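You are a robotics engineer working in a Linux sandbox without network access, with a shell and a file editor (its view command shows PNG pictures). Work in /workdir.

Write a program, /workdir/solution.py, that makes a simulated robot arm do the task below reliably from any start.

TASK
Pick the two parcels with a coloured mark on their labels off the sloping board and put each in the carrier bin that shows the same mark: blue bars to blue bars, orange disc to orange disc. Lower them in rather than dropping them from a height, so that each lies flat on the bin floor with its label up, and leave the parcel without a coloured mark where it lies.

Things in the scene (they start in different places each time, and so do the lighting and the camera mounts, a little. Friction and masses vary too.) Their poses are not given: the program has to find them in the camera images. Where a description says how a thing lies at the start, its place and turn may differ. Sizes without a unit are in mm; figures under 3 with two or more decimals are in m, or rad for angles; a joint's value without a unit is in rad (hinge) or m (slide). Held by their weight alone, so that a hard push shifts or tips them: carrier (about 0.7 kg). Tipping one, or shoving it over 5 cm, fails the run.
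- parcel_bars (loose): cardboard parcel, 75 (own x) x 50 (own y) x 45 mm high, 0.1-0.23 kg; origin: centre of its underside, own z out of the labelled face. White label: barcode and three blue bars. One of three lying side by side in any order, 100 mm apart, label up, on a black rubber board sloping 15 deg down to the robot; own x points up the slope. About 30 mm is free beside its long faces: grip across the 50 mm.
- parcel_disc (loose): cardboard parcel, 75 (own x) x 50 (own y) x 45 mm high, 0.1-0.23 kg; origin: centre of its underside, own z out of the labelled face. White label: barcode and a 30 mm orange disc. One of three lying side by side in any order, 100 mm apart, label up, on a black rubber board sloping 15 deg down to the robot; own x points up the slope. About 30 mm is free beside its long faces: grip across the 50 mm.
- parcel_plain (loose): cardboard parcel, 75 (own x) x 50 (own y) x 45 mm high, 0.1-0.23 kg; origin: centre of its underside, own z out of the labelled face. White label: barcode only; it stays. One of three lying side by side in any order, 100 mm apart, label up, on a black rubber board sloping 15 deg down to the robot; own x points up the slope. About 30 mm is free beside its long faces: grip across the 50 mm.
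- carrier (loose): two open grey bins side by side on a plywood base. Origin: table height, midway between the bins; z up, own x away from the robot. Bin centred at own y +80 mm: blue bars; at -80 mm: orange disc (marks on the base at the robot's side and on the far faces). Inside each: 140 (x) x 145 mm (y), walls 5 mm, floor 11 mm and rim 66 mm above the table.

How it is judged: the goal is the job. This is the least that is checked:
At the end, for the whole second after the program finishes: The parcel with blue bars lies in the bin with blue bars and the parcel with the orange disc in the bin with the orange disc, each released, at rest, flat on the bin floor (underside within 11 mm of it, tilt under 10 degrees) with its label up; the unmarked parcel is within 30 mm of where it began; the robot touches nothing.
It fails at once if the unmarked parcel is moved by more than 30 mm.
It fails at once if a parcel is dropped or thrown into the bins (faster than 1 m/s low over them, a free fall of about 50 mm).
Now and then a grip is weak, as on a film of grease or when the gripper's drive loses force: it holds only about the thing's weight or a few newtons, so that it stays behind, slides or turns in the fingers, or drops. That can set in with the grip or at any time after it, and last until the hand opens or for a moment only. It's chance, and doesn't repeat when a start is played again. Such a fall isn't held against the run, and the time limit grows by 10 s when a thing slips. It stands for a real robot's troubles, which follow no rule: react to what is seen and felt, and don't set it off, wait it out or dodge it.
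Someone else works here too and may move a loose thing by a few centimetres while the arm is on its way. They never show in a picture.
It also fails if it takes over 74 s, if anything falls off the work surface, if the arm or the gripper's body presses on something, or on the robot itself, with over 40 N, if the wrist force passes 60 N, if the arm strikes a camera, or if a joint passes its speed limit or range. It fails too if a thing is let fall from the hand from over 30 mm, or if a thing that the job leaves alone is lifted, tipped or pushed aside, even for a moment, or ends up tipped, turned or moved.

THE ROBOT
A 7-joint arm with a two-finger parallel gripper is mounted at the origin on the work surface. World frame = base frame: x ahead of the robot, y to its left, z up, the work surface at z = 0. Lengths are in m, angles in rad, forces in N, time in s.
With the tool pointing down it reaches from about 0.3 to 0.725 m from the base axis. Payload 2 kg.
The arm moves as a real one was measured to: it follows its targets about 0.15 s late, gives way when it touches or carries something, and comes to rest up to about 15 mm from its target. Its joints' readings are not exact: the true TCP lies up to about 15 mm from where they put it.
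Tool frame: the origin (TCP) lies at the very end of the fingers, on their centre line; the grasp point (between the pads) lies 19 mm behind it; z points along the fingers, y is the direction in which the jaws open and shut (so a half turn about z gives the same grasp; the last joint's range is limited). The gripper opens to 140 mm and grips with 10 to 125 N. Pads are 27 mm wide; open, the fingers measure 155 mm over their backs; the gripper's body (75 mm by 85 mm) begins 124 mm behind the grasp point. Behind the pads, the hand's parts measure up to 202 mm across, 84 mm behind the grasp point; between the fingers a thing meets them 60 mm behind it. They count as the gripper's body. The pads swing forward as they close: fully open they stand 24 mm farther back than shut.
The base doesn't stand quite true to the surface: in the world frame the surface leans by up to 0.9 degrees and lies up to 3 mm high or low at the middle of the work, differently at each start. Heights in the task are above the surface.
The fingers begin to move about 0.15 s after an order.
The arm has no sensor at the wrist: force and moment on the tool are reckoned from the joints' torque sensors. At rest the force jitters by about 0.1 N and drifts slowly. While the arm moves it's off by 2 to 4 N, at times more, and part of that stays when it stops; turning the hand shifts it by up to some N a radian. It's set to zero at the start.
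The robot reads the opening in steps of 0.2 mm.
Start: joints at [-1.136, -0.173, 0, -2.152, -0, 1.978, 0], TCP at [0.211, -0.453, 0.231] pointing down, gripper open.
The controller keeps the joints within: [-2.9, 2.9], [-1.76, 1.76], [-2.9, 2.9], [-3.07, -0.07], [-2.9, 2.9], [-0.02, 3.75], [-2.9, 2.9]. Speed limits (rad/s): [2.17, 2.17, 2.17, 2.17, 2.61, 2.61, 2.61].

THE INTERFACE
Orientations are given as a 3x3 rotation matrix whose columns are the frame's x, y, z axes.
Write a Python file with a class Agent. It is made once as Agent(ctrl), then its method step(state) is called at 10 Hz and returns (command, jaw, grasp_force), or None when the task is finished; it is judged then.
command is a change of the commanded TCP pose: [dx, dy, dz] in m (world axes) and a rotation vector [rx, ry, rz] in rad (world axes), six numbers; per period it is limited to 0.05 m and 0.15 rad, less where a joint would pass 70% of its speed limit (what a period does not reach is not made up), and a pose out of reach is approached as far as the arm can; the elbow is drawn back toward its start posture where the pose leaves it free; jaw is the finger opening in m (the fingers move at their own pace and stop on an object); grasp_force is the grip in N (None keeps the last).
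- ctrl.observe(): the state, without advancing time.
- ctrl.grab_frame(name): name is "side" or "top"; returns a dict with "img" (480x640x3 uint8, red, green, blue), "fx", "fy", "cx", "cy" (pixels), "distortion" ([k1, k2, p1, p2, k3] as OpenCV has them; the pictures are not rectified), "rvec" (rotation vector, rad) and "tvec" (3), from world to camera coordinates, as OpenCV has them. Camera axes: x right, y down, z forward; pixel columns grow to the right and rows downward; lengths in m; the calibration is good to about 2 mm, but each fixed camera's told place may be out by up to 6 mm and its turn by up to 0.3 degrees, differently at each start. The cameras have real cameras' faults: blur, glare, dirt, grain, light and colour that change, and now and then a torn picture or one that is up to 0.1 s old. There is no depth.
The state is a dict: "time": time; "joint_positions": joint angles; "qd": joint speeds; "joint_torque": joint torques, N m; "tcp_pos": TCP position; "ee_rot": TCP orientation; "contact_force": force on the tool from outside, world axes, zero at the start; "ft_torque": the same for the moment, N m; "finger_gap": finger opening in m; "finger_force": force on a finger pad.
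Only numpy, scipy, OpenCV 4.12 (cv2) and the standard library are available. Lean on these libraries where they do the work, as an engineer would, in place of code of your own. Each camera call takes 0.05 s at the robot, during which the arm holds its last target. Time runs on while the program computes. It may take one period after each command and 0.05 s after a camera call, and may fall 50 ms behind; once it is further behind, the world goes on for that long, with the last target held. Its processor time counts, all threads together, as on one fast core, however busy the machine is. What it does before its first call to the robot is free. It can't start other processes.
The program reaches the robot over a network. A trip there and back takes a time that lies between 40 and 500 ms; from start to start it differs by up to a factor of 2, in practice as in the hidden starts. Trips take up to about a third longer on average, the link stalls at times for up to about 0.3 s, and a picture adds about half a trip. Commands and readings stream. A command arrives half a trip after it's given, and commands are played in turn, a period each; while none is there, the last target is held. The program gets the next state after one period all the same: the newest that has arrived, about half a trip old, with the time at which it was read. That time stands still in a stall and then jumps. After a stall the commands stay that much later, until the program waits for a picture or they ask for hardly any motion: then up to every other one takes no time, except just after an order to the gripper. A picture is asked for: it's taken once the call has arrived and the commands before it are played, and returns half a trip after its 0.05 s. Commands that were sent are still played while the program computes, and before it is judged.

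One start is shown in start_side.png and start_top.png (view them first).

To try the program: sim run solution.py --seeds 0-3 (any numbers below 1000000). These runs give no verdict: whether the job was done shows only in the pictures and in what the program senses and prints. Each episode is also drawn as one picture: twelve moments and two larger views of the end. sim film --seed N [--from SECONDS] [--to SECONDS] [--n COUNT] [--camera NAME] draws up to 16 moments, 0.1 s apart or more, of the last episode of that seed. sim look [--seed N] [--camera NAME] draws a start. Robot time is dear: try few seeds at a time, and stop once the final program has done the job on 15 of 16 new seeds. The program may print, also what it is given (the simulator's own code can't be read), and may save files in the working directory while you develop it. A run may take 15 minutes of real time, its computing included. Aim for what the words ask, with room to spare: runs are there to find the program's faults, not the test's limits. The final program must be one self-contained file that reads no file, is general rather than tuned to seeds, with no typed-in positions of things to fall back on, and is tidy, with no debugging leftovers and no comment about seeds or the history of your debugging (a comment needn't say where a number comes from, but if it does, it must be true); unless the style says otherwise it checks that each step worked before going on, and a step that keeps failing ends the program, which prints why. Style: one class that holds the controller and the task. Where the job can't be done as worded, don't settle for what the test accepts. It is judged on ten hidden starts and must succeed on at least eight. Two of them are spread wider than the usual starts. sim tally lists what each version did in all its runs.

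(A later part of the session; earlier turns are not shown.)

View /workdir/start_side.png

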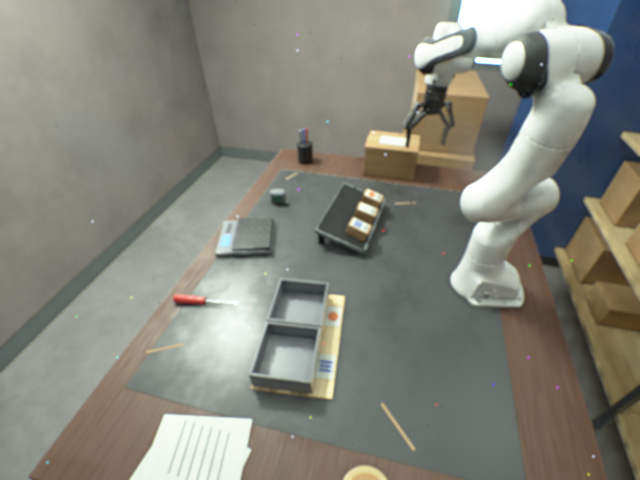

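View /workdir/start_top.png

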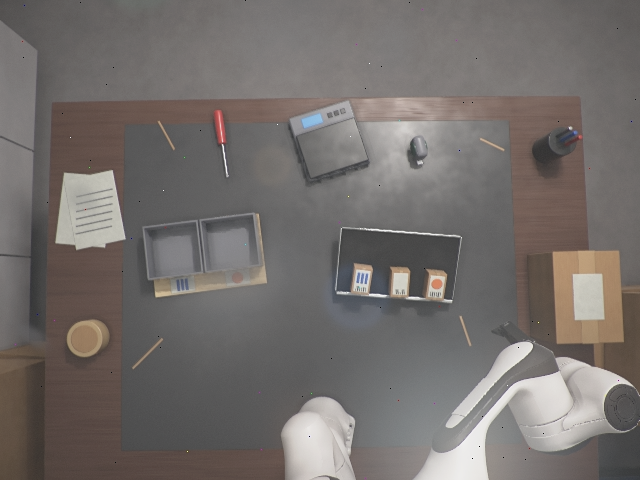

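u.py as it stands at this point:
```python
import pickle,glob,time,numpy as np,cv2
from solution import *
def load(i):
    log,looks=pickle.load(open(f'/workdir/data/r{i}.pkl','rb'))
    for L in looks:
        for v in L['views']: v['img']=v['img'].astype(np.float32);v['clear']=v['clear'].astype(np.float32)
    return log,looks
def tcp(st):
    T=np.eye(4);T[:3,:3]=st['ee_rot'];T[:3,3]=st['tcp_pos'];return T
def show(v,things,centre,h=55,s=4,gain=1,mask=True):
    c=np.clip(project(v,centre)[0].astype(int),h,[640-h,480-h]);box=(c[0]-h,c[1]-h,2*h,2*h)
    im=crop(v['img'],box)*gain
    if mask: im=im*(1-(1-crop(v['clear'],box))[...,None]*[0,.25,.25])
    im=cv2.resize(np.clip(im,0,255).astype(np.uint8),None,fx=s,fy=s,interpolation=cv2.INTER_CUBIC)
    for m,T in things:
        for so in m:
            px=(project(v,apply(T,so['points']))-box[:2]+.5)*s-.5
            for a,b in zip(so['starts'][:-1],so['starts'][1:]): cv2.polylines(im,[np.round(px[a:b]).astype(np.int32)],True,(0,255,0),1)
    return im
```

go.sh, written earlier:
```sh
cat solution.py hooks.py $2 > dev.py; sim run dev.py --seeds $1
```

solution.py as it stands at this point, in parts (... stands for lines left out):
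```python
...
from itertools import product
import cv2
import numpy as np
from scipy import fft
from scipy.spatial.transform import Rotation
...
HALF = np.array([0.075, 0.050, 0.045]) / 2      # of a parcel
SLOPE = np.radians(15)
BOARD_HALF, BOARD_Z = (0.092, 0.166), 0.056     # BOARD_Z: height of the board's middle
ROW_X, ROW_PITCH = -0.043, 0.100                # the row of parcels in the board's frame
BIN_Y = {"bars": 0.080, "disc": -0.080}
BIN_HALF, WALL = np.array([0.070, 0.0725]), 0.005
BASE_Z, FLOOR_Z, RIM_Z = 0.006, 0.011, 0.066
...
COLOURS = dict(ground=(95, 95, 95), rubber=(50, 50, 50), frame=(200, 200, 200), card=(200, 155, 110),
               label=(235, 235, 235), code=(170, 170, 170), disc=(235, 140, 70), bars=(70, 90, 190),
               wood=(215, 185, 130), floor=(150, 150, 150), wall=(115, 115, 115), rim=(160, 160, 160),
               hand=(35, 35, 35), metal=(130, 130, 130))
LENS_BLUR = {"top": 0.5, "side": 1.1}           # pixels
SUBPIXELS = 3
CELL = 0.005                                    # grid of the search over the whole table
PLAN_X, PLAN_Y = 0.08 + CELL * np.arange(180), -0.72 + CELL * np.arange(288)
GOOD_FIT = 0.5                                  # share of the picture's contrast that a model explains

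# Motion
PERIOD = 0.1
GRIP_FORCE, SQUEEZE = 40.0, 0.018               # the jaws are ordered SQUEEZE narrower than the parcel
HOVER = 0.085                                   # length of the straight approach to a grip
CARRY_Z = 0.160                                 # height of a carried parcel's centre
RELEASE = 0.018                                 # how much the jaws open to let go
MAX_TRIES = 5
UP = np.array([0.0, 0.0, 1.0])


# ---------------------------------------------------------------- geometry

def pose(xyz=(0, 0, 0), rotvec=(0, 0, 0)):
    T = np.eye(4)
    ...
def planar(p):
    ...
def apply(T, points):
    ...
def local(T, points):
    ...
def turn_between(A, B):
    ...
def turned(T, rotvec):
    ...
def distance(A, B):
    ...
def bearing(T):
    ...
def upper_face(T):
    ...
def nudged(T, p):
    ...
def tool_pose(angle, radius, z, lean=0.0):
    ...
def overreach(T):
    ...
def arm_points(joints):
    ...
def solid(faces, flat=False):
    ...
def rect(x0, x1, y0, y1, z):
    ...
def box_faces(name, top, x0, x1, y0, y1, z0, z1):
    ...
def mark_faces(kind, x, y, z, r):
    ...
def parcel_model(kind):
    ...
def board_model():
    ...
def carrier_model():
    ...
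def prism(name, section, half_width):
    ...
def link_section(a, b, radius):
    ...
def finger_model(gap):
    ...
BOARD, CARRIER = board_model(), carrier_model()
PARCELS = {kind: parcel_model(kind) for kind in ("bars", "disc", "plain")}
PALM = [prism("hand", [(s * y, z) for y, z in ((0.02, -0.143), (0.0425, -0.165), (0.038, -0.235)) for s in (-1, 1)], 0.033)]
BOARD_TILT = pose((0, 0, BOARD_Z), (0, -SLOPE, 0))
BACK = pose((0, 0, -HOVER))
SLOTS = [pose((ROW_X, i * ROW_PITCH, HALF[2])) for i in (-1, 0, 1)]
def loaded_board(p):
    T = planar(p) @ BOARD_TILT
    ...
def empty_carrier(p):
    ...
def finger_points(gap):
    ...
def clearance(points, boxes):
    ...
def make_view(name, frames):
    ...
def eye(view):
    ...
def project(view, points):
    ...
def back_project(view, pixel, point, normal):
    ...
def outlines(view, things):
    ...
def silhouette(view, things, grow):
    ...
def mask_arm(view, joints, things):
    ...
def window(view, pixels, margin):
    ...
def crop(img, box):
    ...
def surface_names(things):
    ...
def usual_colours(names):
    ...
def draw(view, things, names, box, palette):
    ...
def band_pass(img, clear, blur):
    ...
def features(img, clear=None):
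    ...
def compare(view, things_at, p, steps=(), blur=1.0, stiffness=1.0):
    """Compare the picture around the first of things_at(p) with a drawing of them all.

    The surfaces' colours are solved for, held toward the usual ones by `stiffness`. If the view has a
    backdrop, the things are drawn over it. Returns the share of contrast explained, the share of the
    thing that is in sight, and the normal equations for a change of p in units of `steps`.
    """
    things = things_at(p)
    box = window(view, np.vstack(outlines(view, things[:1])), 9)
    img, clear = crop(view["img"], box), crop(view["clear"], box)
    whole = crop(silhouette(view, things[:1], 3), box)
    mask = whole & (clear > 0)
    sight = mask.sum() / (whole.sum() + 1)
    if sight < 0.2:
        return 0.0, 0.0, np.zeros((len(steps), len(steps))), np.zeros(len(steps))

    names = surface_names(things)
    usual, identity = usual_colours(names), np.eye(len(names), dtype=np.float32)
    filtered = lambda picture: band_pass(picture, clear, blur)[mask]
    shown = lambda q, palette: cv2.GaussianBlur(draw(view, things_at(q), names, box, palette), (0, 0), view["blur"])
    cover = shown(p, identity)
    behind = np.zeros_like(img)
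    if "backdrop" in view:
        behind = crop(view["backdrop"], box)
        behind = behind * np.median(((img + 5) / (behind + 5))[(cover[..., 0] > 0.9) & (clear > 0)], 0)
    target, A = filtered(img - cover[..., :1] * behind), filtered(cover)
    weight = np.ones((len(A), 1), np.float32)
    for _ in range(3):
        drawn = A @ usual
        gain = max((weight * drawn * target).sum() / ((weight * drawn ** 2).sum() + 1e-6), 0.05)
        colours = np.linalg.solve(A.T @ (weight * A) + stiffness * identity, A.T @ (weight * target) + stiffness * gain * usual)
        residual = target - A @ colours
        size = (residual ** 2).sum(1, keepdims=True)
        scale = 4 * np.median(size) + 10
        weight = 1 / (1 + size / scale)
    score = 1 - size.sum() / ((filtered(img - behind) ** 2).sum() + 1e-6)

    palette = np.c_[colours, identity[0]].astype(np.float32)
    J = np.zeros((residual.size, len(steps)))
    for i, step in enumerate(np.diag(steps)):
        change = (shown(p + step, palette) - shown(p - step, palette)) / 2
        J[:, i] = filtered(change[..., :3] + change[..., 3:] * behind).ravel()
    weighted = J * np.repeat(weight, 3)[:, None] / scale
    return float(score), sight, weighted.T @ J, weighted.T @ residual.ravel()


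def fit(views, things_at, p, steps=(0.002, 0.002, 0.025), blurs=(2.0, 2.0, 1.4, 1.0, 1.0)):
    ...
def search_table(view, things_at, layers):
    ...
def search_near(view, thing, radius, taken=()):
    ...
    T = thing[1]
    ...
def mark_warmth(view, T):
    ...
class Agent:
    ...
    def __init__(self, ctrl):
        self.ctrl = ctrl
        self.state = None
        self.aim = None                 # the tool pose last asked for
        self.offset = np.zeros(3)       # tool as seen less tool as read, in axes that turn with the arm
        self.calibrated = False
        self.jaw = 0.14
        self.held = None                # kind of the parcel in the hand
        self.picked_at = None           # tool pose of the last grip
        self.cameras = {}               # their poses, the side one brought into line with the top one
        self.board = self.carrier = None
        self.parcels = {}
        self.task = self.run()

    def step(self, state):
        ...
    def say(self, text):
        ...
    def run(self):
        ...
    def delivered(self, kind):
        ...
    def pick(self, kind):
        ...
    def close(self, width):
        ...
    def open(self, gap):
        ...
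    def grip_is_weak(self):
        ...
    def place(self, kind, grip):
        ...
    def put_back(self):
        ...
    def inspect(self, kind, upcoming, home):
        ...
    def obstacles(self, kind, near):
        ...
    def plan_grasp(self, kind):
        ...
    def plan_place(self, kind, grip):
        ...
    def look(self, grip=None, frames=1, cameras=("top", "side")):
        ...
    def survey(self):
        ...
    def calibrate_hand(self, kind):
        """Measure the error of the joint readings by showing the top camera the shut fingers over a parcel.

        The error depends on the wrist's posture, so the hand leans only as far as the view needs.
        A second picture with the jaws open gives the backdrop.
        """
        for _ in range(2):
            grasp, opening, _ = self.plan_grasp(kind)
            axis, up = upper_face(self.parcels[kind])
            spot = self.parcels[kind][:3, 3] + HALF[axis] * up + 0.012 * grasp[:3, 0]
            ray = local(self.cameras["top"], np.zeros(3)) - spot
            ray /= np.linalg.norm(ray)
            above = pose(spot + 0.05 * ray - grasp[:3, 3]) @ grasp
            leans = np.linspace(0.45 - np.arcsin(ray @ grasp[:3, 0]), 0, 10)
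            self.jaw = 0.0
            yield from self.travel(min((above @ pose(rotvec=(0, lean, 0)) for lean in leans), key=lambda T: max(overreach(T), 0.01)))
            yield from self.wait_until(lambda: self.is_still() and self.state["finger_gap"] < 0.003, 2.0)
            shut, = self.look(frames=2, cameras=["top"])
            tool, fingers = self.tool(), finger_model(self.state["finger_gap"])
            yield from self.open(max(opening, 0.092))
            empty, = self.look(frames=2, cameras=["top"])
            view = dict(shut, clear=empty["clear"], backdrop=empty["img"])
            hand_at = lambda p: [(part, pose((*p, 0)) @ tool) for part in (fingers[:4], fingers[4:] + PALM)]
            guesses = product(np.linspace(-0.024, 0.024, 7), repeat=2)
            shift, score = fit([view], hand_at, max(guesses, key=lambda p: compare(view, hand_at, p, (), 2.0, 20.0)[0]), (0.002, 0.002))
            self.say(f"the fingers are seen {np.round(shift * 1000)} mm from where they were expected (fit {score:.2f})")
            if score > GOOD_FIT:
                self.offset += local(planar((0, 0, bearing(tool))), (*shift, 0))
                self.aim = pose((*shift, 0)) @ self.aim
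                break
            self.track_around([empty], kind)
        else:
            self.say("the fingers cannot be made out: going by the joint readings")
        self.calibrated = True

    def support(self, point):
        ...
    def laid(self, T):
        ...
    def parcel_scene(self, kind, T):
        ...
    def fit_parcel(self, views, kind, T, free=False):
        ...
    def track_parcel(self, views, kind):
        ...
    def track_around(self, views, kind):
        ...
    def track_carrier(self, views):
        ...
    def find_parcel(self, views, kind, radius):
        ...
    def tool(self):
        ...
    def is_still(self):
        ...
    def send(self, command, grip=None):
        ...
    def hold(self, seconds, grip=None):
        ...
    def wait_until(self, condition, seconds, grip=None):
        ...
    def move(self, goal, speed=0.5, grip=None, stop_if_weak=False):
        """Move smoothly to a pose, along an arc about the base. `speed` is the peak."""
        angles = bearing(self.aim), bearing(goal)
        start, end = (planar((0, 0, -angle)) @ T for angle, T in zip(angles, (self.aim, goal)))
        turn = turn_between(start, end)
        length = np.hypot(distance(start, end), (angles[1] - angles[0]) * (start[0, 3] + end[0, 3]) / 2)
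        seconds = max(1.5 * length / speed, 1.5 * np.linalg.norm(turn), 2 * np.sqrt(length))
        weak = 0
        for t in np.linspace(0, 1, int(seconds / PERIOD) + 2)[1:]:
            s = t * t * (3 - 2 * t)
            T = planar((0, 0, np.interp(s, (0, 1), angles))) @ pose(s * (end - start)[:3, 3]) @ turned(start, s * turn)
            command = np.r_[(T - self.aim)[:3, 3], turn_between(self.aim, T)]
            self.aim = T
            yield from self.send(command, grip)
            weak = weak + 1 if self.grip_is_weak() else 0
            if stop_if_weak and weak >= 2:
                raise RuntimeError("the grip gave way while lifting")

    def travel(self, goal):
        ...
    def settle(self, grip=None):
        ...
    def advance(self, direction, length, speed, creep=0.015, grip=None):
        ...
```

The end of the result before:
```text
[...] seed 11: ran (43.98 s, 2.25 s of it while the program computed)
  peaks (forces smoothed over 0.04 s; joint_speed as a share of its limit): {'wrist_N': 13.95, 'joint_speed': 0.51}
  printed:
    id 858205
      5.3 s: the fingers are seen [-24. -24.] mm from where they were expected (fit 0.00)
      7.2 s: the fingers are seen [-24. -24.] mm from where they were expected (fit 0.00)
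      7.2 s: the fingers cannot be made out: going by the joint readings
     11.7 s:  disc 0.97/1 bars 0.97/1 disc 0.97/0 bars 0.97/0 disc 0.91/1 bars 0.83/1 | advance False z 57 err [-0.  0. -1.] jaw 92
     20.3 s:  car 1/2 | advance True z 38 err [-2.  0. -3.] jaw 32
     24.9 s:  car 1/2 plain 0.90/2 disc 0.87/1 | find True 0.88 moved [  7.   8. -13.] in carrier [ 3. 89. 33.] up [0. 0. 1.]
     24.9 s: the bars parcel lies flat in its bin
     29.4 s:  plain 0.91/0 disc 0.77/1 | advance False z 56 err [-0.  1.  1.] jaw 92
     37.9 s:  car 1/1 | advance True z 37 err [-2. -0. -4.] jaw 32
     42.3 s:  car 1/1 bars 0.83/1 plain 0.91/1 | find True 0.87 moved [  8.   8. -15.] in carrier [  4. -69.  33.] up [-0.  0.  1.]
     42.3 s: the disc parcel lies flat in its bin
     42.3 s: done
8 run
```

```bash
cd /workdir; cat > t11.py <<'E'
from u import *
rows=[]
for i in '858205 746919 762732 650151'.split():
    log,looks=load(i);T=tcp(looks[1]['state']);c=apply(T,[0,0,-.03]);a,b=looks[1]['views'][0],looks[2]['views'][0]
    rows.append(np.vstack([show(dict(a,clear=b['clear']),[(finger_model(0)[:4],T)],c,h=45,s=5),show(b,[],c,h=45,s=5)]))
cv2.imwrite('pics/z.png',np.hstack(rows)[...,::-1])
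log,looks=load('746919')
for st,aim,jaw,o in log:
    if 35.8<st['time']<39.5: print(round(st['time'],2),(aim[:3,3]*1e3).round(),(st['tcp_pos']*1e3).round(),st['contact_force'].round(1),round(st['finger_gap'],4),round(st['finger_force'],1))
log,looks=load('662705');lim=np.array([2.17]*4+[2.61]*3)
print([(round(e[0]['time'],1),int(np.argmax(abs(e[0]['qd'])/lim))+1,e[0]['joint_positions'].round(2)) for e in log if (abs(e[0]['qd'])/lim).max()>.55])
E
python3 t11.py; ls pics
```

View /workdir/pics/z.png

```text
35.83 [ 493. -188.   95.] [ 497. -192.  124.] [ 5.1 -1.1 -1.6] 0.0489 34.0
35.93 [ 493. -188.   87.] [ 497. -192.  115.] [ 4.7 -1.3 -1.6] 0.0489 34.0
36.03 [ 493. -188.   79.] [ 497. -192.  107.] [ 5.4 -0.1 -1.9] 0.0489 34.0
36.13 [ 493. -188.   71.] [ 498. -193.  100.] [ 5.1 -0.7 -1.6] 0.0489 34.0
36.23 [ 493. -188.   63.] [ 498. -193.   92.] [ 5.  -0.9 -2.3] 0.0489 34.0
36.33 [ 493. -188.   55.] [ 499. -193.   84.] [ 5.4 -1.1 -0.8] 0.0489 34.0
36.43 [ 493. -188.   47.] [ 500. -193.   76.] [ 5.2 -1.4 -1.8] 0.0489 34.0
36.52 [ 493. -188.   39.] [ 500. -193.   69.] [ 4.  -0.5 -1.5] 0.0489 34.0
36.63 [ 493. -188.   36.] [ 501. -194.   60.] [ 5.2 -1.   0.4] 0.0489 34.0
36.73 [ 493. -188.   33.] [ 501. -194.   53.] [ 5.5 -0.6 -1.3] 0.0489 34.0
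36.83 [ 493. -188.   30.] [ 502. -194.   44.] [ 6.  -1.6 -1.8] 0.0489 34.0
36.93 [ 493. -188.   27.] [ 502. -194.   38.] [ 6.7 -1.4 -2. ] 0.0489 34.0
37.02 [ 493. -188.   24.] [ 503. -194.   35.] [ 5.7 -1.1 -0.3] 0.0489 34.0
37.13 [ 493. -188.   21.] [ 503. -194.   33.] [ 5.1 -1.5 -3.6] 0.0489 34.0
37.23 [ 493. -188.   18.] [ 504. -195.   31.] [ 4.4 -1.5 -2.1] 0.0489 34.0
37.27 [ 493. -188.   15.] [ 504. -194.   30.] [ 3.6 -0.4  0.7] 0.0489 34.1
37.27 [ 493. -188.   12.] [ 504. -194.   30.] [ 3.6 -0.4  0.7] 0.0489 34.1
37.52 [ 493. -188.    9.] [ 504. -194.   28.] [ 4.4 -0.7  4. ] 0.0489 34.0
37.63 [ 493. -188.    6.] [ 505. -194.   27.] [ 4.5 -0.7  3.7] 0.0489 34.0
37.73 [ 493. -188.    3.] [ 505. -194.   25.] [ 4.8 -1.   3.9] 0.0491 34.0
37.83 [ 493. -188.    0.] [ 506. -194.   22.] [ 5.5 -1.4  2.9] 0.0491 34.0
37.92 [ 493. -188.    0.] [ 506. -194.   19.] [ 0.7 -0.7 18.5] 0.0494 40.4
38.03 [ 493. -188.    0.] [ 508. -195.   19.] [ 4.  -0.3  9.7] 0.0494 33.4
38.12 [ 493. -188.    0.] [ 508. -195.   19.] [ 3.5 -0.8 12.6] 0.0494 34.3
38.23 [ 493. -188.   16.] [ 509. -196.   19.] [ 3.7 -2.3 14.5] 0.0494 35.4
38.33 [ 493. -188.   16.] [ 509. -196.   19.] [ 3.9 -2.3 14.7] 0.0494 34.2
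38.43 [ 493. -188.   16.] [ 509. -196.   19.] [ 4.5 -2.3 14.8] 0.0494 34.0
38.53 [ 493. -188.   16.] [ 510. -196.   19.] [ 4.8 -2.3 12.4] 0.0494 33.3
38.63 [ 493. -188.   16.] [ 510. -196.   19.] [ 5.5 -2.1  5. ] 0.0494 29.3
38.73 [ 493. -188.   16.] [ 510. -195.   19.] [ 5.2 -1.6  4.1] 0.0494 29.4
38.83 [ 493. -188.   16.] [ 510. -195.   19.] [ 4.6 -1.2  3.7] 0.0494 29.4
38.93 [ 493. -188.   21.] [ 510. -195.   19.] [ 4.4 -1.  -1.8] 0.0652 0.0
39.02 [ 492. -188.   35.] [ 509. -195.   19.] [ 5.1 -1.3 -0.9] 0.0675 0.0
39.13 [ 492. -188.   55.] [ 510. -194.   19.] [ 5.8 -0.7  0.3] 0.0675 0.0
39.23 [ 492. -188.   78.] [ 510. -194.   19.] [ 5.5 -1.   0.4] 0.0675 0.0
39.33 [ 492. -188.  101.] [ 510. -194.   19.] [ 4.8 -0.8 -1.6] 0.0675 0.0
39.43 [ 492. -188.  121.] [ 514. -196.   26.] [ 5.3 -2.3 -1.6] 0.0675 0.0
[(2.8, 7, array([-0.73, -0.36,  0.04, -2.66,  0.34,  2.54, -0.71])), (19.6, 4, array([ 0.27,  0.48, -0.  , -1.51, -0.01,  1.96,  0.17])), (19.7, 4, array([ 0.24,  0.39, -0.02, -1.65, -0.  ,  2.03,  0.14])), (19.8, 4, array([ 0.21,  0.29, -0.03, -1.8 ,  0.  ,  2.09,  0.11])), (19.9, 4, array([ 0.19,  0.16, -0.05, -1.98,  0.  ,  2.17,  0.09])), (20.0, 4, array([ 0.17,  0.03, -0.07, -2.17,  0.  ,  2.25,  0.06])), (20.1, 4, array([ 0.15, -0.08, -0.09, -2.31,  0.  ,  2.31,  0.04])), (20.2, 4, array([ 0.12, -0.2 , -0.11, -2.46, -0.01,  2.37,  0.03])), (28.7, 4, array([ 0.05, -0.17,  0.1 , -2.43,  0.03,  2.5 ,  0.08])), (28.8, 4, array([ 0.08, -0.06,  0.14, -2.29,  0.02,  2.45,  0.13])), (28.9, 4, array([ 0.11,  0.04,  0.16, -2.16, -0.  ,  2.4 ,  0.19])), (29.0, 4, array([ 0.15,  0.15,  0.18, -2.02, -0.03,  2.34,  0.25])), (29.1, 4, array([ 0.2 ,  0.23,  0.2 , -1.89, -0.05,  2.28,  0.3 ])), (29.2, 4, array([ 0.25,  0.34,  0.2 , -1.74, -0.07,  2.2 ,  0.35])), (29.3, 4, array([ 0.3 ,  0.42,  0.2 , -1.61, -0.09,  2.14,  0.38])), (29.4, 4, array([ 0.35,  0.51,  0.2 , -1.47, -0.1 ,  2.06,  0.41])), (36.2, 4, array([ 0.41,  0.52, -0.04, -1.4 , -0.01,  1.88,  0.34])), (36.3, 4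, array([ 0.37,  0.42, -0.06, -1.53, -0.  ,  1.9 ,  0.3 ])), (36.4, 4, array([ 0.33,  0.33, -0.08, -1.65, -0.  ,  1.92,  0.27])), (36.5, 4, array([ 0.3 ,  0.24, -0.11, -1.76, -0.  ,  1.94,  0.24]))]
all_side.png
all_top.png
film_14_7.png
film_14_8.png
film_18_0.png
film_18_1.png
film_18_2.png
film_18_3.png
film_24_0.png
film_24_1.png
film_24_2.png
film_24_3.png
film_24_4.png
film_24_5.png
film_26_0.png
film_26_1.png
film_32_3.png
film_32_4.png
film_32_5.png
film_32_6.png
film_32_7.png
film_32_8.png
film_40_10.png
film_40_11.png
film_40_4.png
film_40_5.png
film_40_6.png
film_40_7.png
film_40_8.png
film_40_9.png
look_1.png
z.png
z2.png
```

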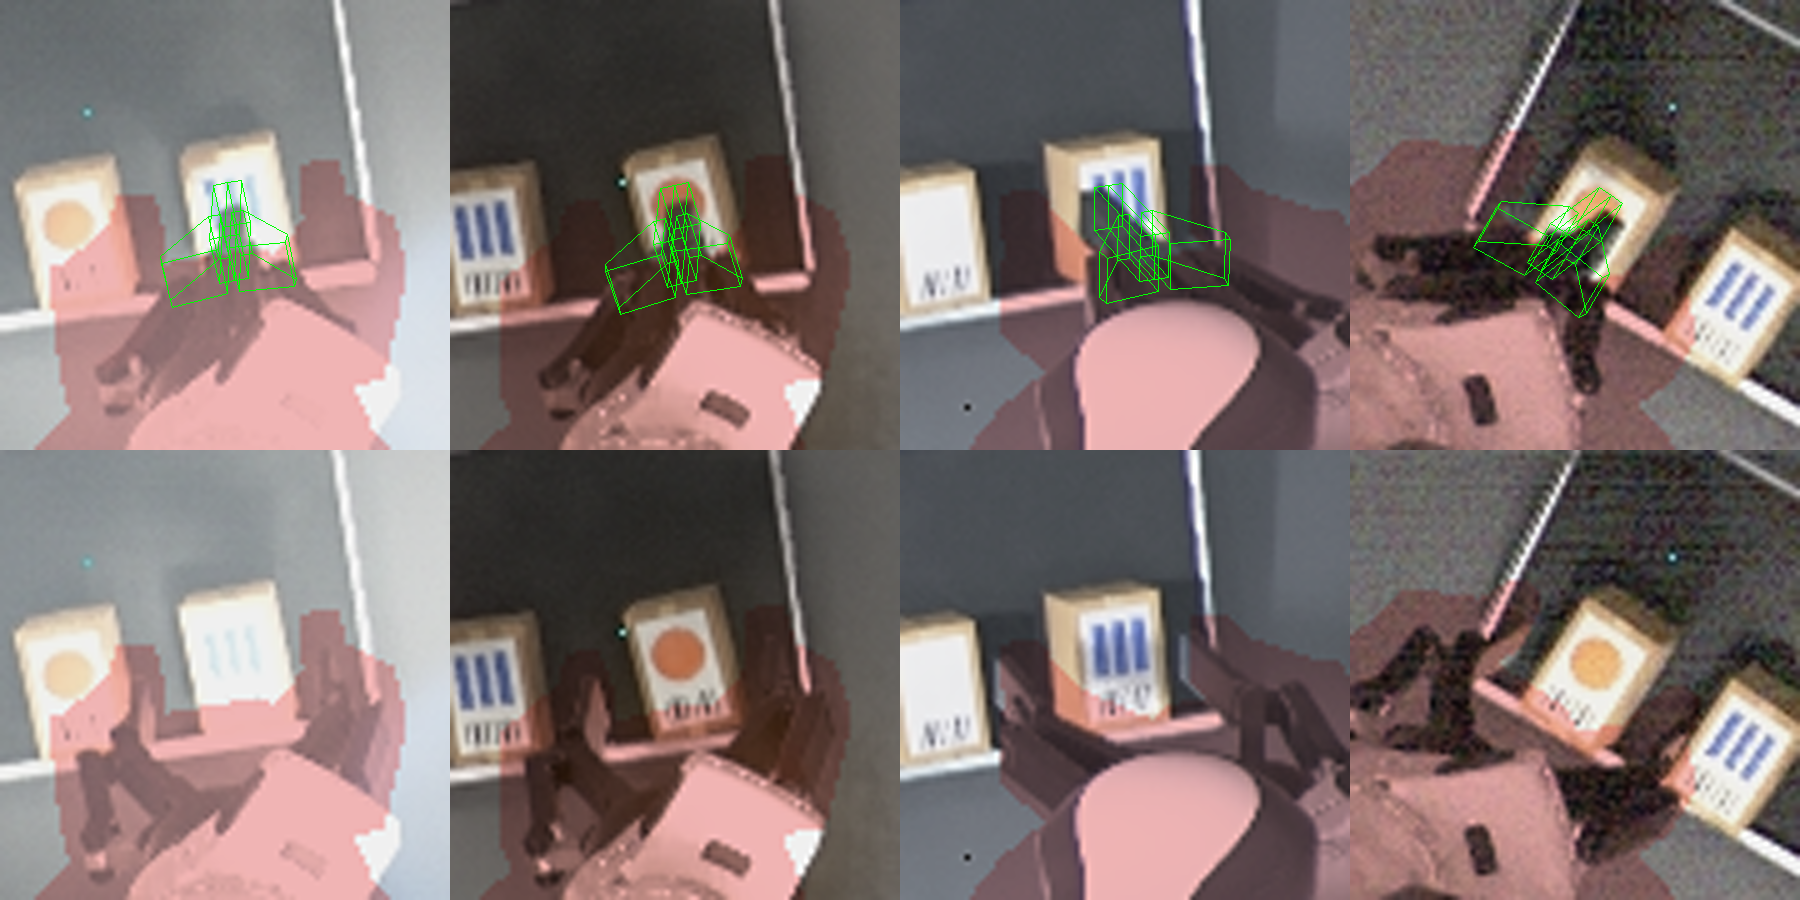

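```bash
cd /workdir; cat > ed.py <<'E'
class Ed:
    def __init__(s): s.s=open('solution.py').read()
    def rep(s,a,b):
        assert s.s.count(a)==1,(s.s.count(a),a); s.s=s.s.replace(a,b)
    def between(s,a,b,new):
        i=s.s.index(a);j=s.s.index(b,i);s.s=s.s[:i]+new+s.s[j:]
    def save(s): open('solution.py','w').write(s.s)
E
python3 - <<'E'
from ed import Ed
e=Ed()
e.rep("            grasp, opening, _ = self.plan_grasp(kind)\n            axis","            grasp = self.plan_grasp(kind)[0]\n            axis")
e.rep("self.open(max(opening, 0.092))","self.open(FULLY_OPEN)")
e.rep('''            view = dict(shut, clear=empty["clear"], backdrop=empty["img"])
''','''            view = dict(shut, clear=np.ones_like(shut["clear"]), backdrop=empty["img"])
            mask_arm(view, self.state["joint_positions"], [(finger_model(FULLY_OPEN), tool)])
''')
e.rep("self.jaw = 0.14\n","self.jaw = FULLY_OPEN\n")
e.rep("RELEASE = 0.018 ","FULLY_OPEN = 0.140\nRELEASE = 0.018 ")
e.rep("return 0.0, 0.0, np.zeros((len","return -1.0, 0.0, np.zeros((len")
e.rep("length = np.hypot(distance(start, end), (angles[1] - angles[0]) * (start[0, 3] + end[0, 3]) / 2)",
"""arc = (angles[1] - angles[0]) * (start[0, 3] + end[0, 3]) / 2
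        length = np.linalg.norm((end - start)[:3, 3] * (1.5, 0, 1) + (0, arc, 0))  # reaching out is hard on the elbow""")
e.save()
E
cat > x2.py <<'E'
_B=Agent
class Agent(_B):
    _n=None
    def step(s,st):
        r=super().step(st)
        if r is None: return r
        if s._n is None and s.held:
            if not hasattr(s,'_f'): s._f=np.random.default_rng().uniform(.05,1.0)
            goal=s.carrier@pose((0,BIN_Y[s.held],0))
            d=lambda A,B:np.linalg.norm((A-B)[:2,3])
            if d(s.aim,s.picked_at)>s._f*d(goal,s.picked_at): s._n=0;s.say('INJECT %.2f'%s._f)
        if s._n is not None:
            s._n+=1
            if s._n<=2: return r[0],.056,r[2]
        return r
    def inspect(s,kind,*a):
        yield from super().inspect(kind,*a)
E
bash go.sh 12-15 x2.py
```

```text
seed 12: ran (38.97 s, 3.51 s of it while the program computed)
  peaks (forces smoothed over 0.04 s; joint_speed as a share of its limit): {'wrist_N': 9.82, 'joint_speed': 0.73}
  printed:
    id 782927
      5.1 s: the fingers are seen [-9.  9.] mm from where they were expected (fit 0.80)
      8.9 s:  bars 0.89/0 disc 0.88/0 | advance False z 60 err [-3.  1. -4.] jaw 92
     12.2 s: INJECT 0.98
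     12.8 s: disc: the parcel slipped out of the hand
     15.5 s:  car 1/4 bars 0.92/0 plain 0.97/0 | find True 0.86 moved [  -4.   34. -130.] in carrier [ -4. -54.  34.] up [0. 0. 1.]
     15.5 s: the disc parcel lies flat in its bin
     22.5 s:  plain 0.87/0 bars 0.82/1 | advance False z 57 err [-1. -1. -1.] jaw 92
     33.0 s:  car 1/0 | advance True z 28 err [-1.  1. -3.] jaw 32
     37.2 s:  car 1/0 plain 0.94/0 disc 0.87/0 | find True 0.90 moved [ 3. 13. -3.] in carrier [-1. 93. 34.] up [-0.  0.  1.]
     37.2 s: the bars parcel lies flat in its bin
     37.2 s: done
seed 13: ran (71.27 s, 8.53 s of it while the program computed)
  peaks (forces smoothed over 0.04 s; joint_speed as a share of its limit): {'wrist_N': 9.45, 'joint_speed': 0.73}; upsets: ['carrier was moved 32 mm at 12.4 s']
  printed:
    id 955719
      6.3 s: the fingers are seen [-6.  5.] mm from where they were expected (fit 0.75)
     10.1 s:  disc 0.83/2 bars 0.91/1 | advance False z 59 err [-2.  1. -4.] jaw 92
     12.6 s: INJECT 0.66
     13.2 s: bars: the parcel slipped out of the hand
     16.0 s:  car 1/32 plain 0.93/0 disc 0.95/1 | find True 0.85 moved [-105.   42. -142.] in carrier [-99.  63.  22.] up [0. 0. 1.]
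     16.0 s: the bars parcel does not lie flat in its bin
     22.5 s: the bars parcel or its neighbour has moved
     24.1 s: the bars parcel or its neighbour has moved
     27.8 s: the bars parcel or its neighbour has moved
     31.4 s: the bars parcel or its neighbour has moved
     31.4 s: bars: the parcel does not keep still
     35.3 s:  bars 0.83/14 bars 0.81/49 bars 0.67/8 bars 0.79/8 car 1/0 plain 0.93/0 disc 0.94/1 | find False 0.68 moved [0. 0. 0.] in carrier [-113.   96.   22.] up [0. 0. 1.]
     38.9 s:  car 1/0 plain 0.93/1 disc 0.95/1 | find True 0.87 moved [  -8. -101.    0.] in carrier [-99.  -5.  22.] up [ 0.  0. -1.]
     38.9 s: the bars parcel does not lie flat in its bin
     45.6 s:  bars 0.82/1 | advance False z 18 err [ 1.  0. -3.] jaw 117
     47.8 s: bars: the jaws stopped at 57 mm
     51.0 s:  car 1/2 plain 0.93/0 disc 0.95/0 | find True 0.80 moved [2. 0. 0.] in carrier [-99.  -4.  22.] up [ 0.  0. -1.]
     51.0 s: the bars parcel does not lie flat in its bin
     54.6 s:  bars 0.80/0 | advance False z 17 err [ 2.  1. -2.] jaw 117
     56.8 s: bars: the jaws stopped at 57 mm
     59.9 s:  car 1/6 plain 0.93/0 disc 0.95/0 | find True 0.79 moved [5. 0. 0.] in carrier [-99.  -4.  22.] up [ 0.  0. -1.]
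     59.9 s: the bars parcel does not lie flat in its bin
     63.6 s:  bars 0.79/1 | advance False z 17 err [ 2.  1. -1.] jaw 117
     66.0 s: bars: the jaws stopped at 57 mm
     69.4 s:  car 1/9 plain 0.93/0 disc 0.95/0 | find True 0.80 moved [8. 4. 0.] in carrier [-99.  -4.  22.] up [ 0.  0. -1.]
     69.4 s: the bars parcel does not lie flat in its bin
    Giving up: the bars parcel is not in its bin after 5 tries
seed 14: ran (55.04 s, 3.42 s of it while the program computed)
  peaks (forces smoothed over 0.04 s; joint_speed as a share of its limit): {'wrist_N': 17.78, 'joint_speed': 0.71}
  printed:
    id 059861
      4.7 s: the fingers are seen [-6. 13.] mm from where they were expected (fit 0.90)
      8.3 s:  disc 0.95/0 bars 0.96/0 | advance False z 59 err [-1. -1. -3.] jaw 92
     11.0 s: INJECT 0.40
     11.6 s: bars: the parcel slipped out of the hand
     14.1 s:  car 1/0 plain 0.94/0 disc 0.95/0 | find True 0.91 moved [  12.  -74. -135.] in carrier [ 130. -364.   22.] up [0. 0. 1.]
     14.1 s: the bars parcel does not lie flat in its bin
     21.3 s:  bars 0.85/2 | advance False z 15 err [ 1.  1. -3.] jaw 92
     28.8 s:  car 1/0 | advance True z 23 err [ 1.  2. -3.] jaw 32
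     34.6 s:  car 1/0 plain 0.86/0 disc 0.97/2 | find True 0.90 moved [-6. 10.  3.] in carrier [-4. 89. 34.] up [-0.  0.  1.]
     34.6 s: the bars parcel lies flat in its bin
     39.9 s:  plain 0.92/0 disc 0.97/1 | advance False z 59 err [-1. -0. -3.] jaw 92
     48.8 s:  car 1/1 | advance True z 27 err [ 0.  0. -4.] jaw 32
     53.2 s:  car 1/0 bars 0.91/0 plain 0.95/0 | find True 0.93 moved [ 1.  8. -0.] in carrier [  2. -73.  34.] up [-0. -0.  1.]
     53.2 s: the disc parcel lies flat in its bin
     53.2 s: done
seed 15: stopped at 74.00 s: out of time (74.0 s, 4.33 s of it while the program computed)
  peaks (forces smoothed over 0.04 s; joint_speed as a share of its limit): {'wrist_N': 8.84, 'joint_speed': 0.42}
  printed:
    id 069955
      9.1 s: the fingers are seen [-12.   2.] mm from where they were expected (fit 0.60)
     14.0 s:  bars 0.90/1 disc 0.91/1 | advance False z 58 err [-2.  1. -3.] jaw 92
     17.8 s: INJECT 0.85
     18.4 s: disc: the parcel slipped out of the hand
     21.4 s:  car 1/1 bars 0.80/0 plain 0.87/4 | find True 0.72 moved [-114.  154. -140.] in carrier [-82. 130.  22.] up [0. 0. 1.]
     21.4 s: the disc parcel does not lie flat in its bin
     34.1 s:  disc 0.80/7 | advance False z 15 err [ 0. -1. -3.] jaw 117
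     36.5 s: disc: the jaws stopped at 57 mm
     38.6 s:  car 1/2 bars 0.85/1 plain 0.84/4 | find True 0.80 moved [ 1. -1.  0.] in carrier [-80. 122.  22.] up [0. 0. 1.]
     38.6 s: the disc parcel does not lie flat in its bin
     46.7 s:  disc 0.79/0 | advance False z 15 err [ 0. -0. -3.] jaw 117
     49.0 s: disc: the jaws stopped at 57 mm
     51.1 s:  car 1/2 bars 0.86/0 plain 0.84/0 | find True 0.79 moved [-0. -0.  0.] in carrier [-80. 121.  22.] up [0. 0. 1.]
     51.1 s: the disc parcel does not lie flat in its bin
     64.2 s:  disc 0.79/0 | advance False z 13 err [ 1.  1. -1.] jaw 117
     66.5 s: disc: the jaws stopped at 57 mm
     68.7 s:  car 1/0 bars 0.86/0 plain 0.84/0 | find True 0.80 moved [-1. -0.  0.] in carrier [-80. 121.  22.] up [0. 0. 1.]
     68.7 s: the disc parcel does not lie flat in its bin
seed 12 drawn, picture: /workdir/pics/film_44_12.png
seed 13 drawn, picture: /workdir/pics/film_44_13.png
seed 14 drawn, picture: /workdir/pics/film_44_14.png
seed 15 drawn, picture: /workdir/pics/film_44_15.png
4 run
```

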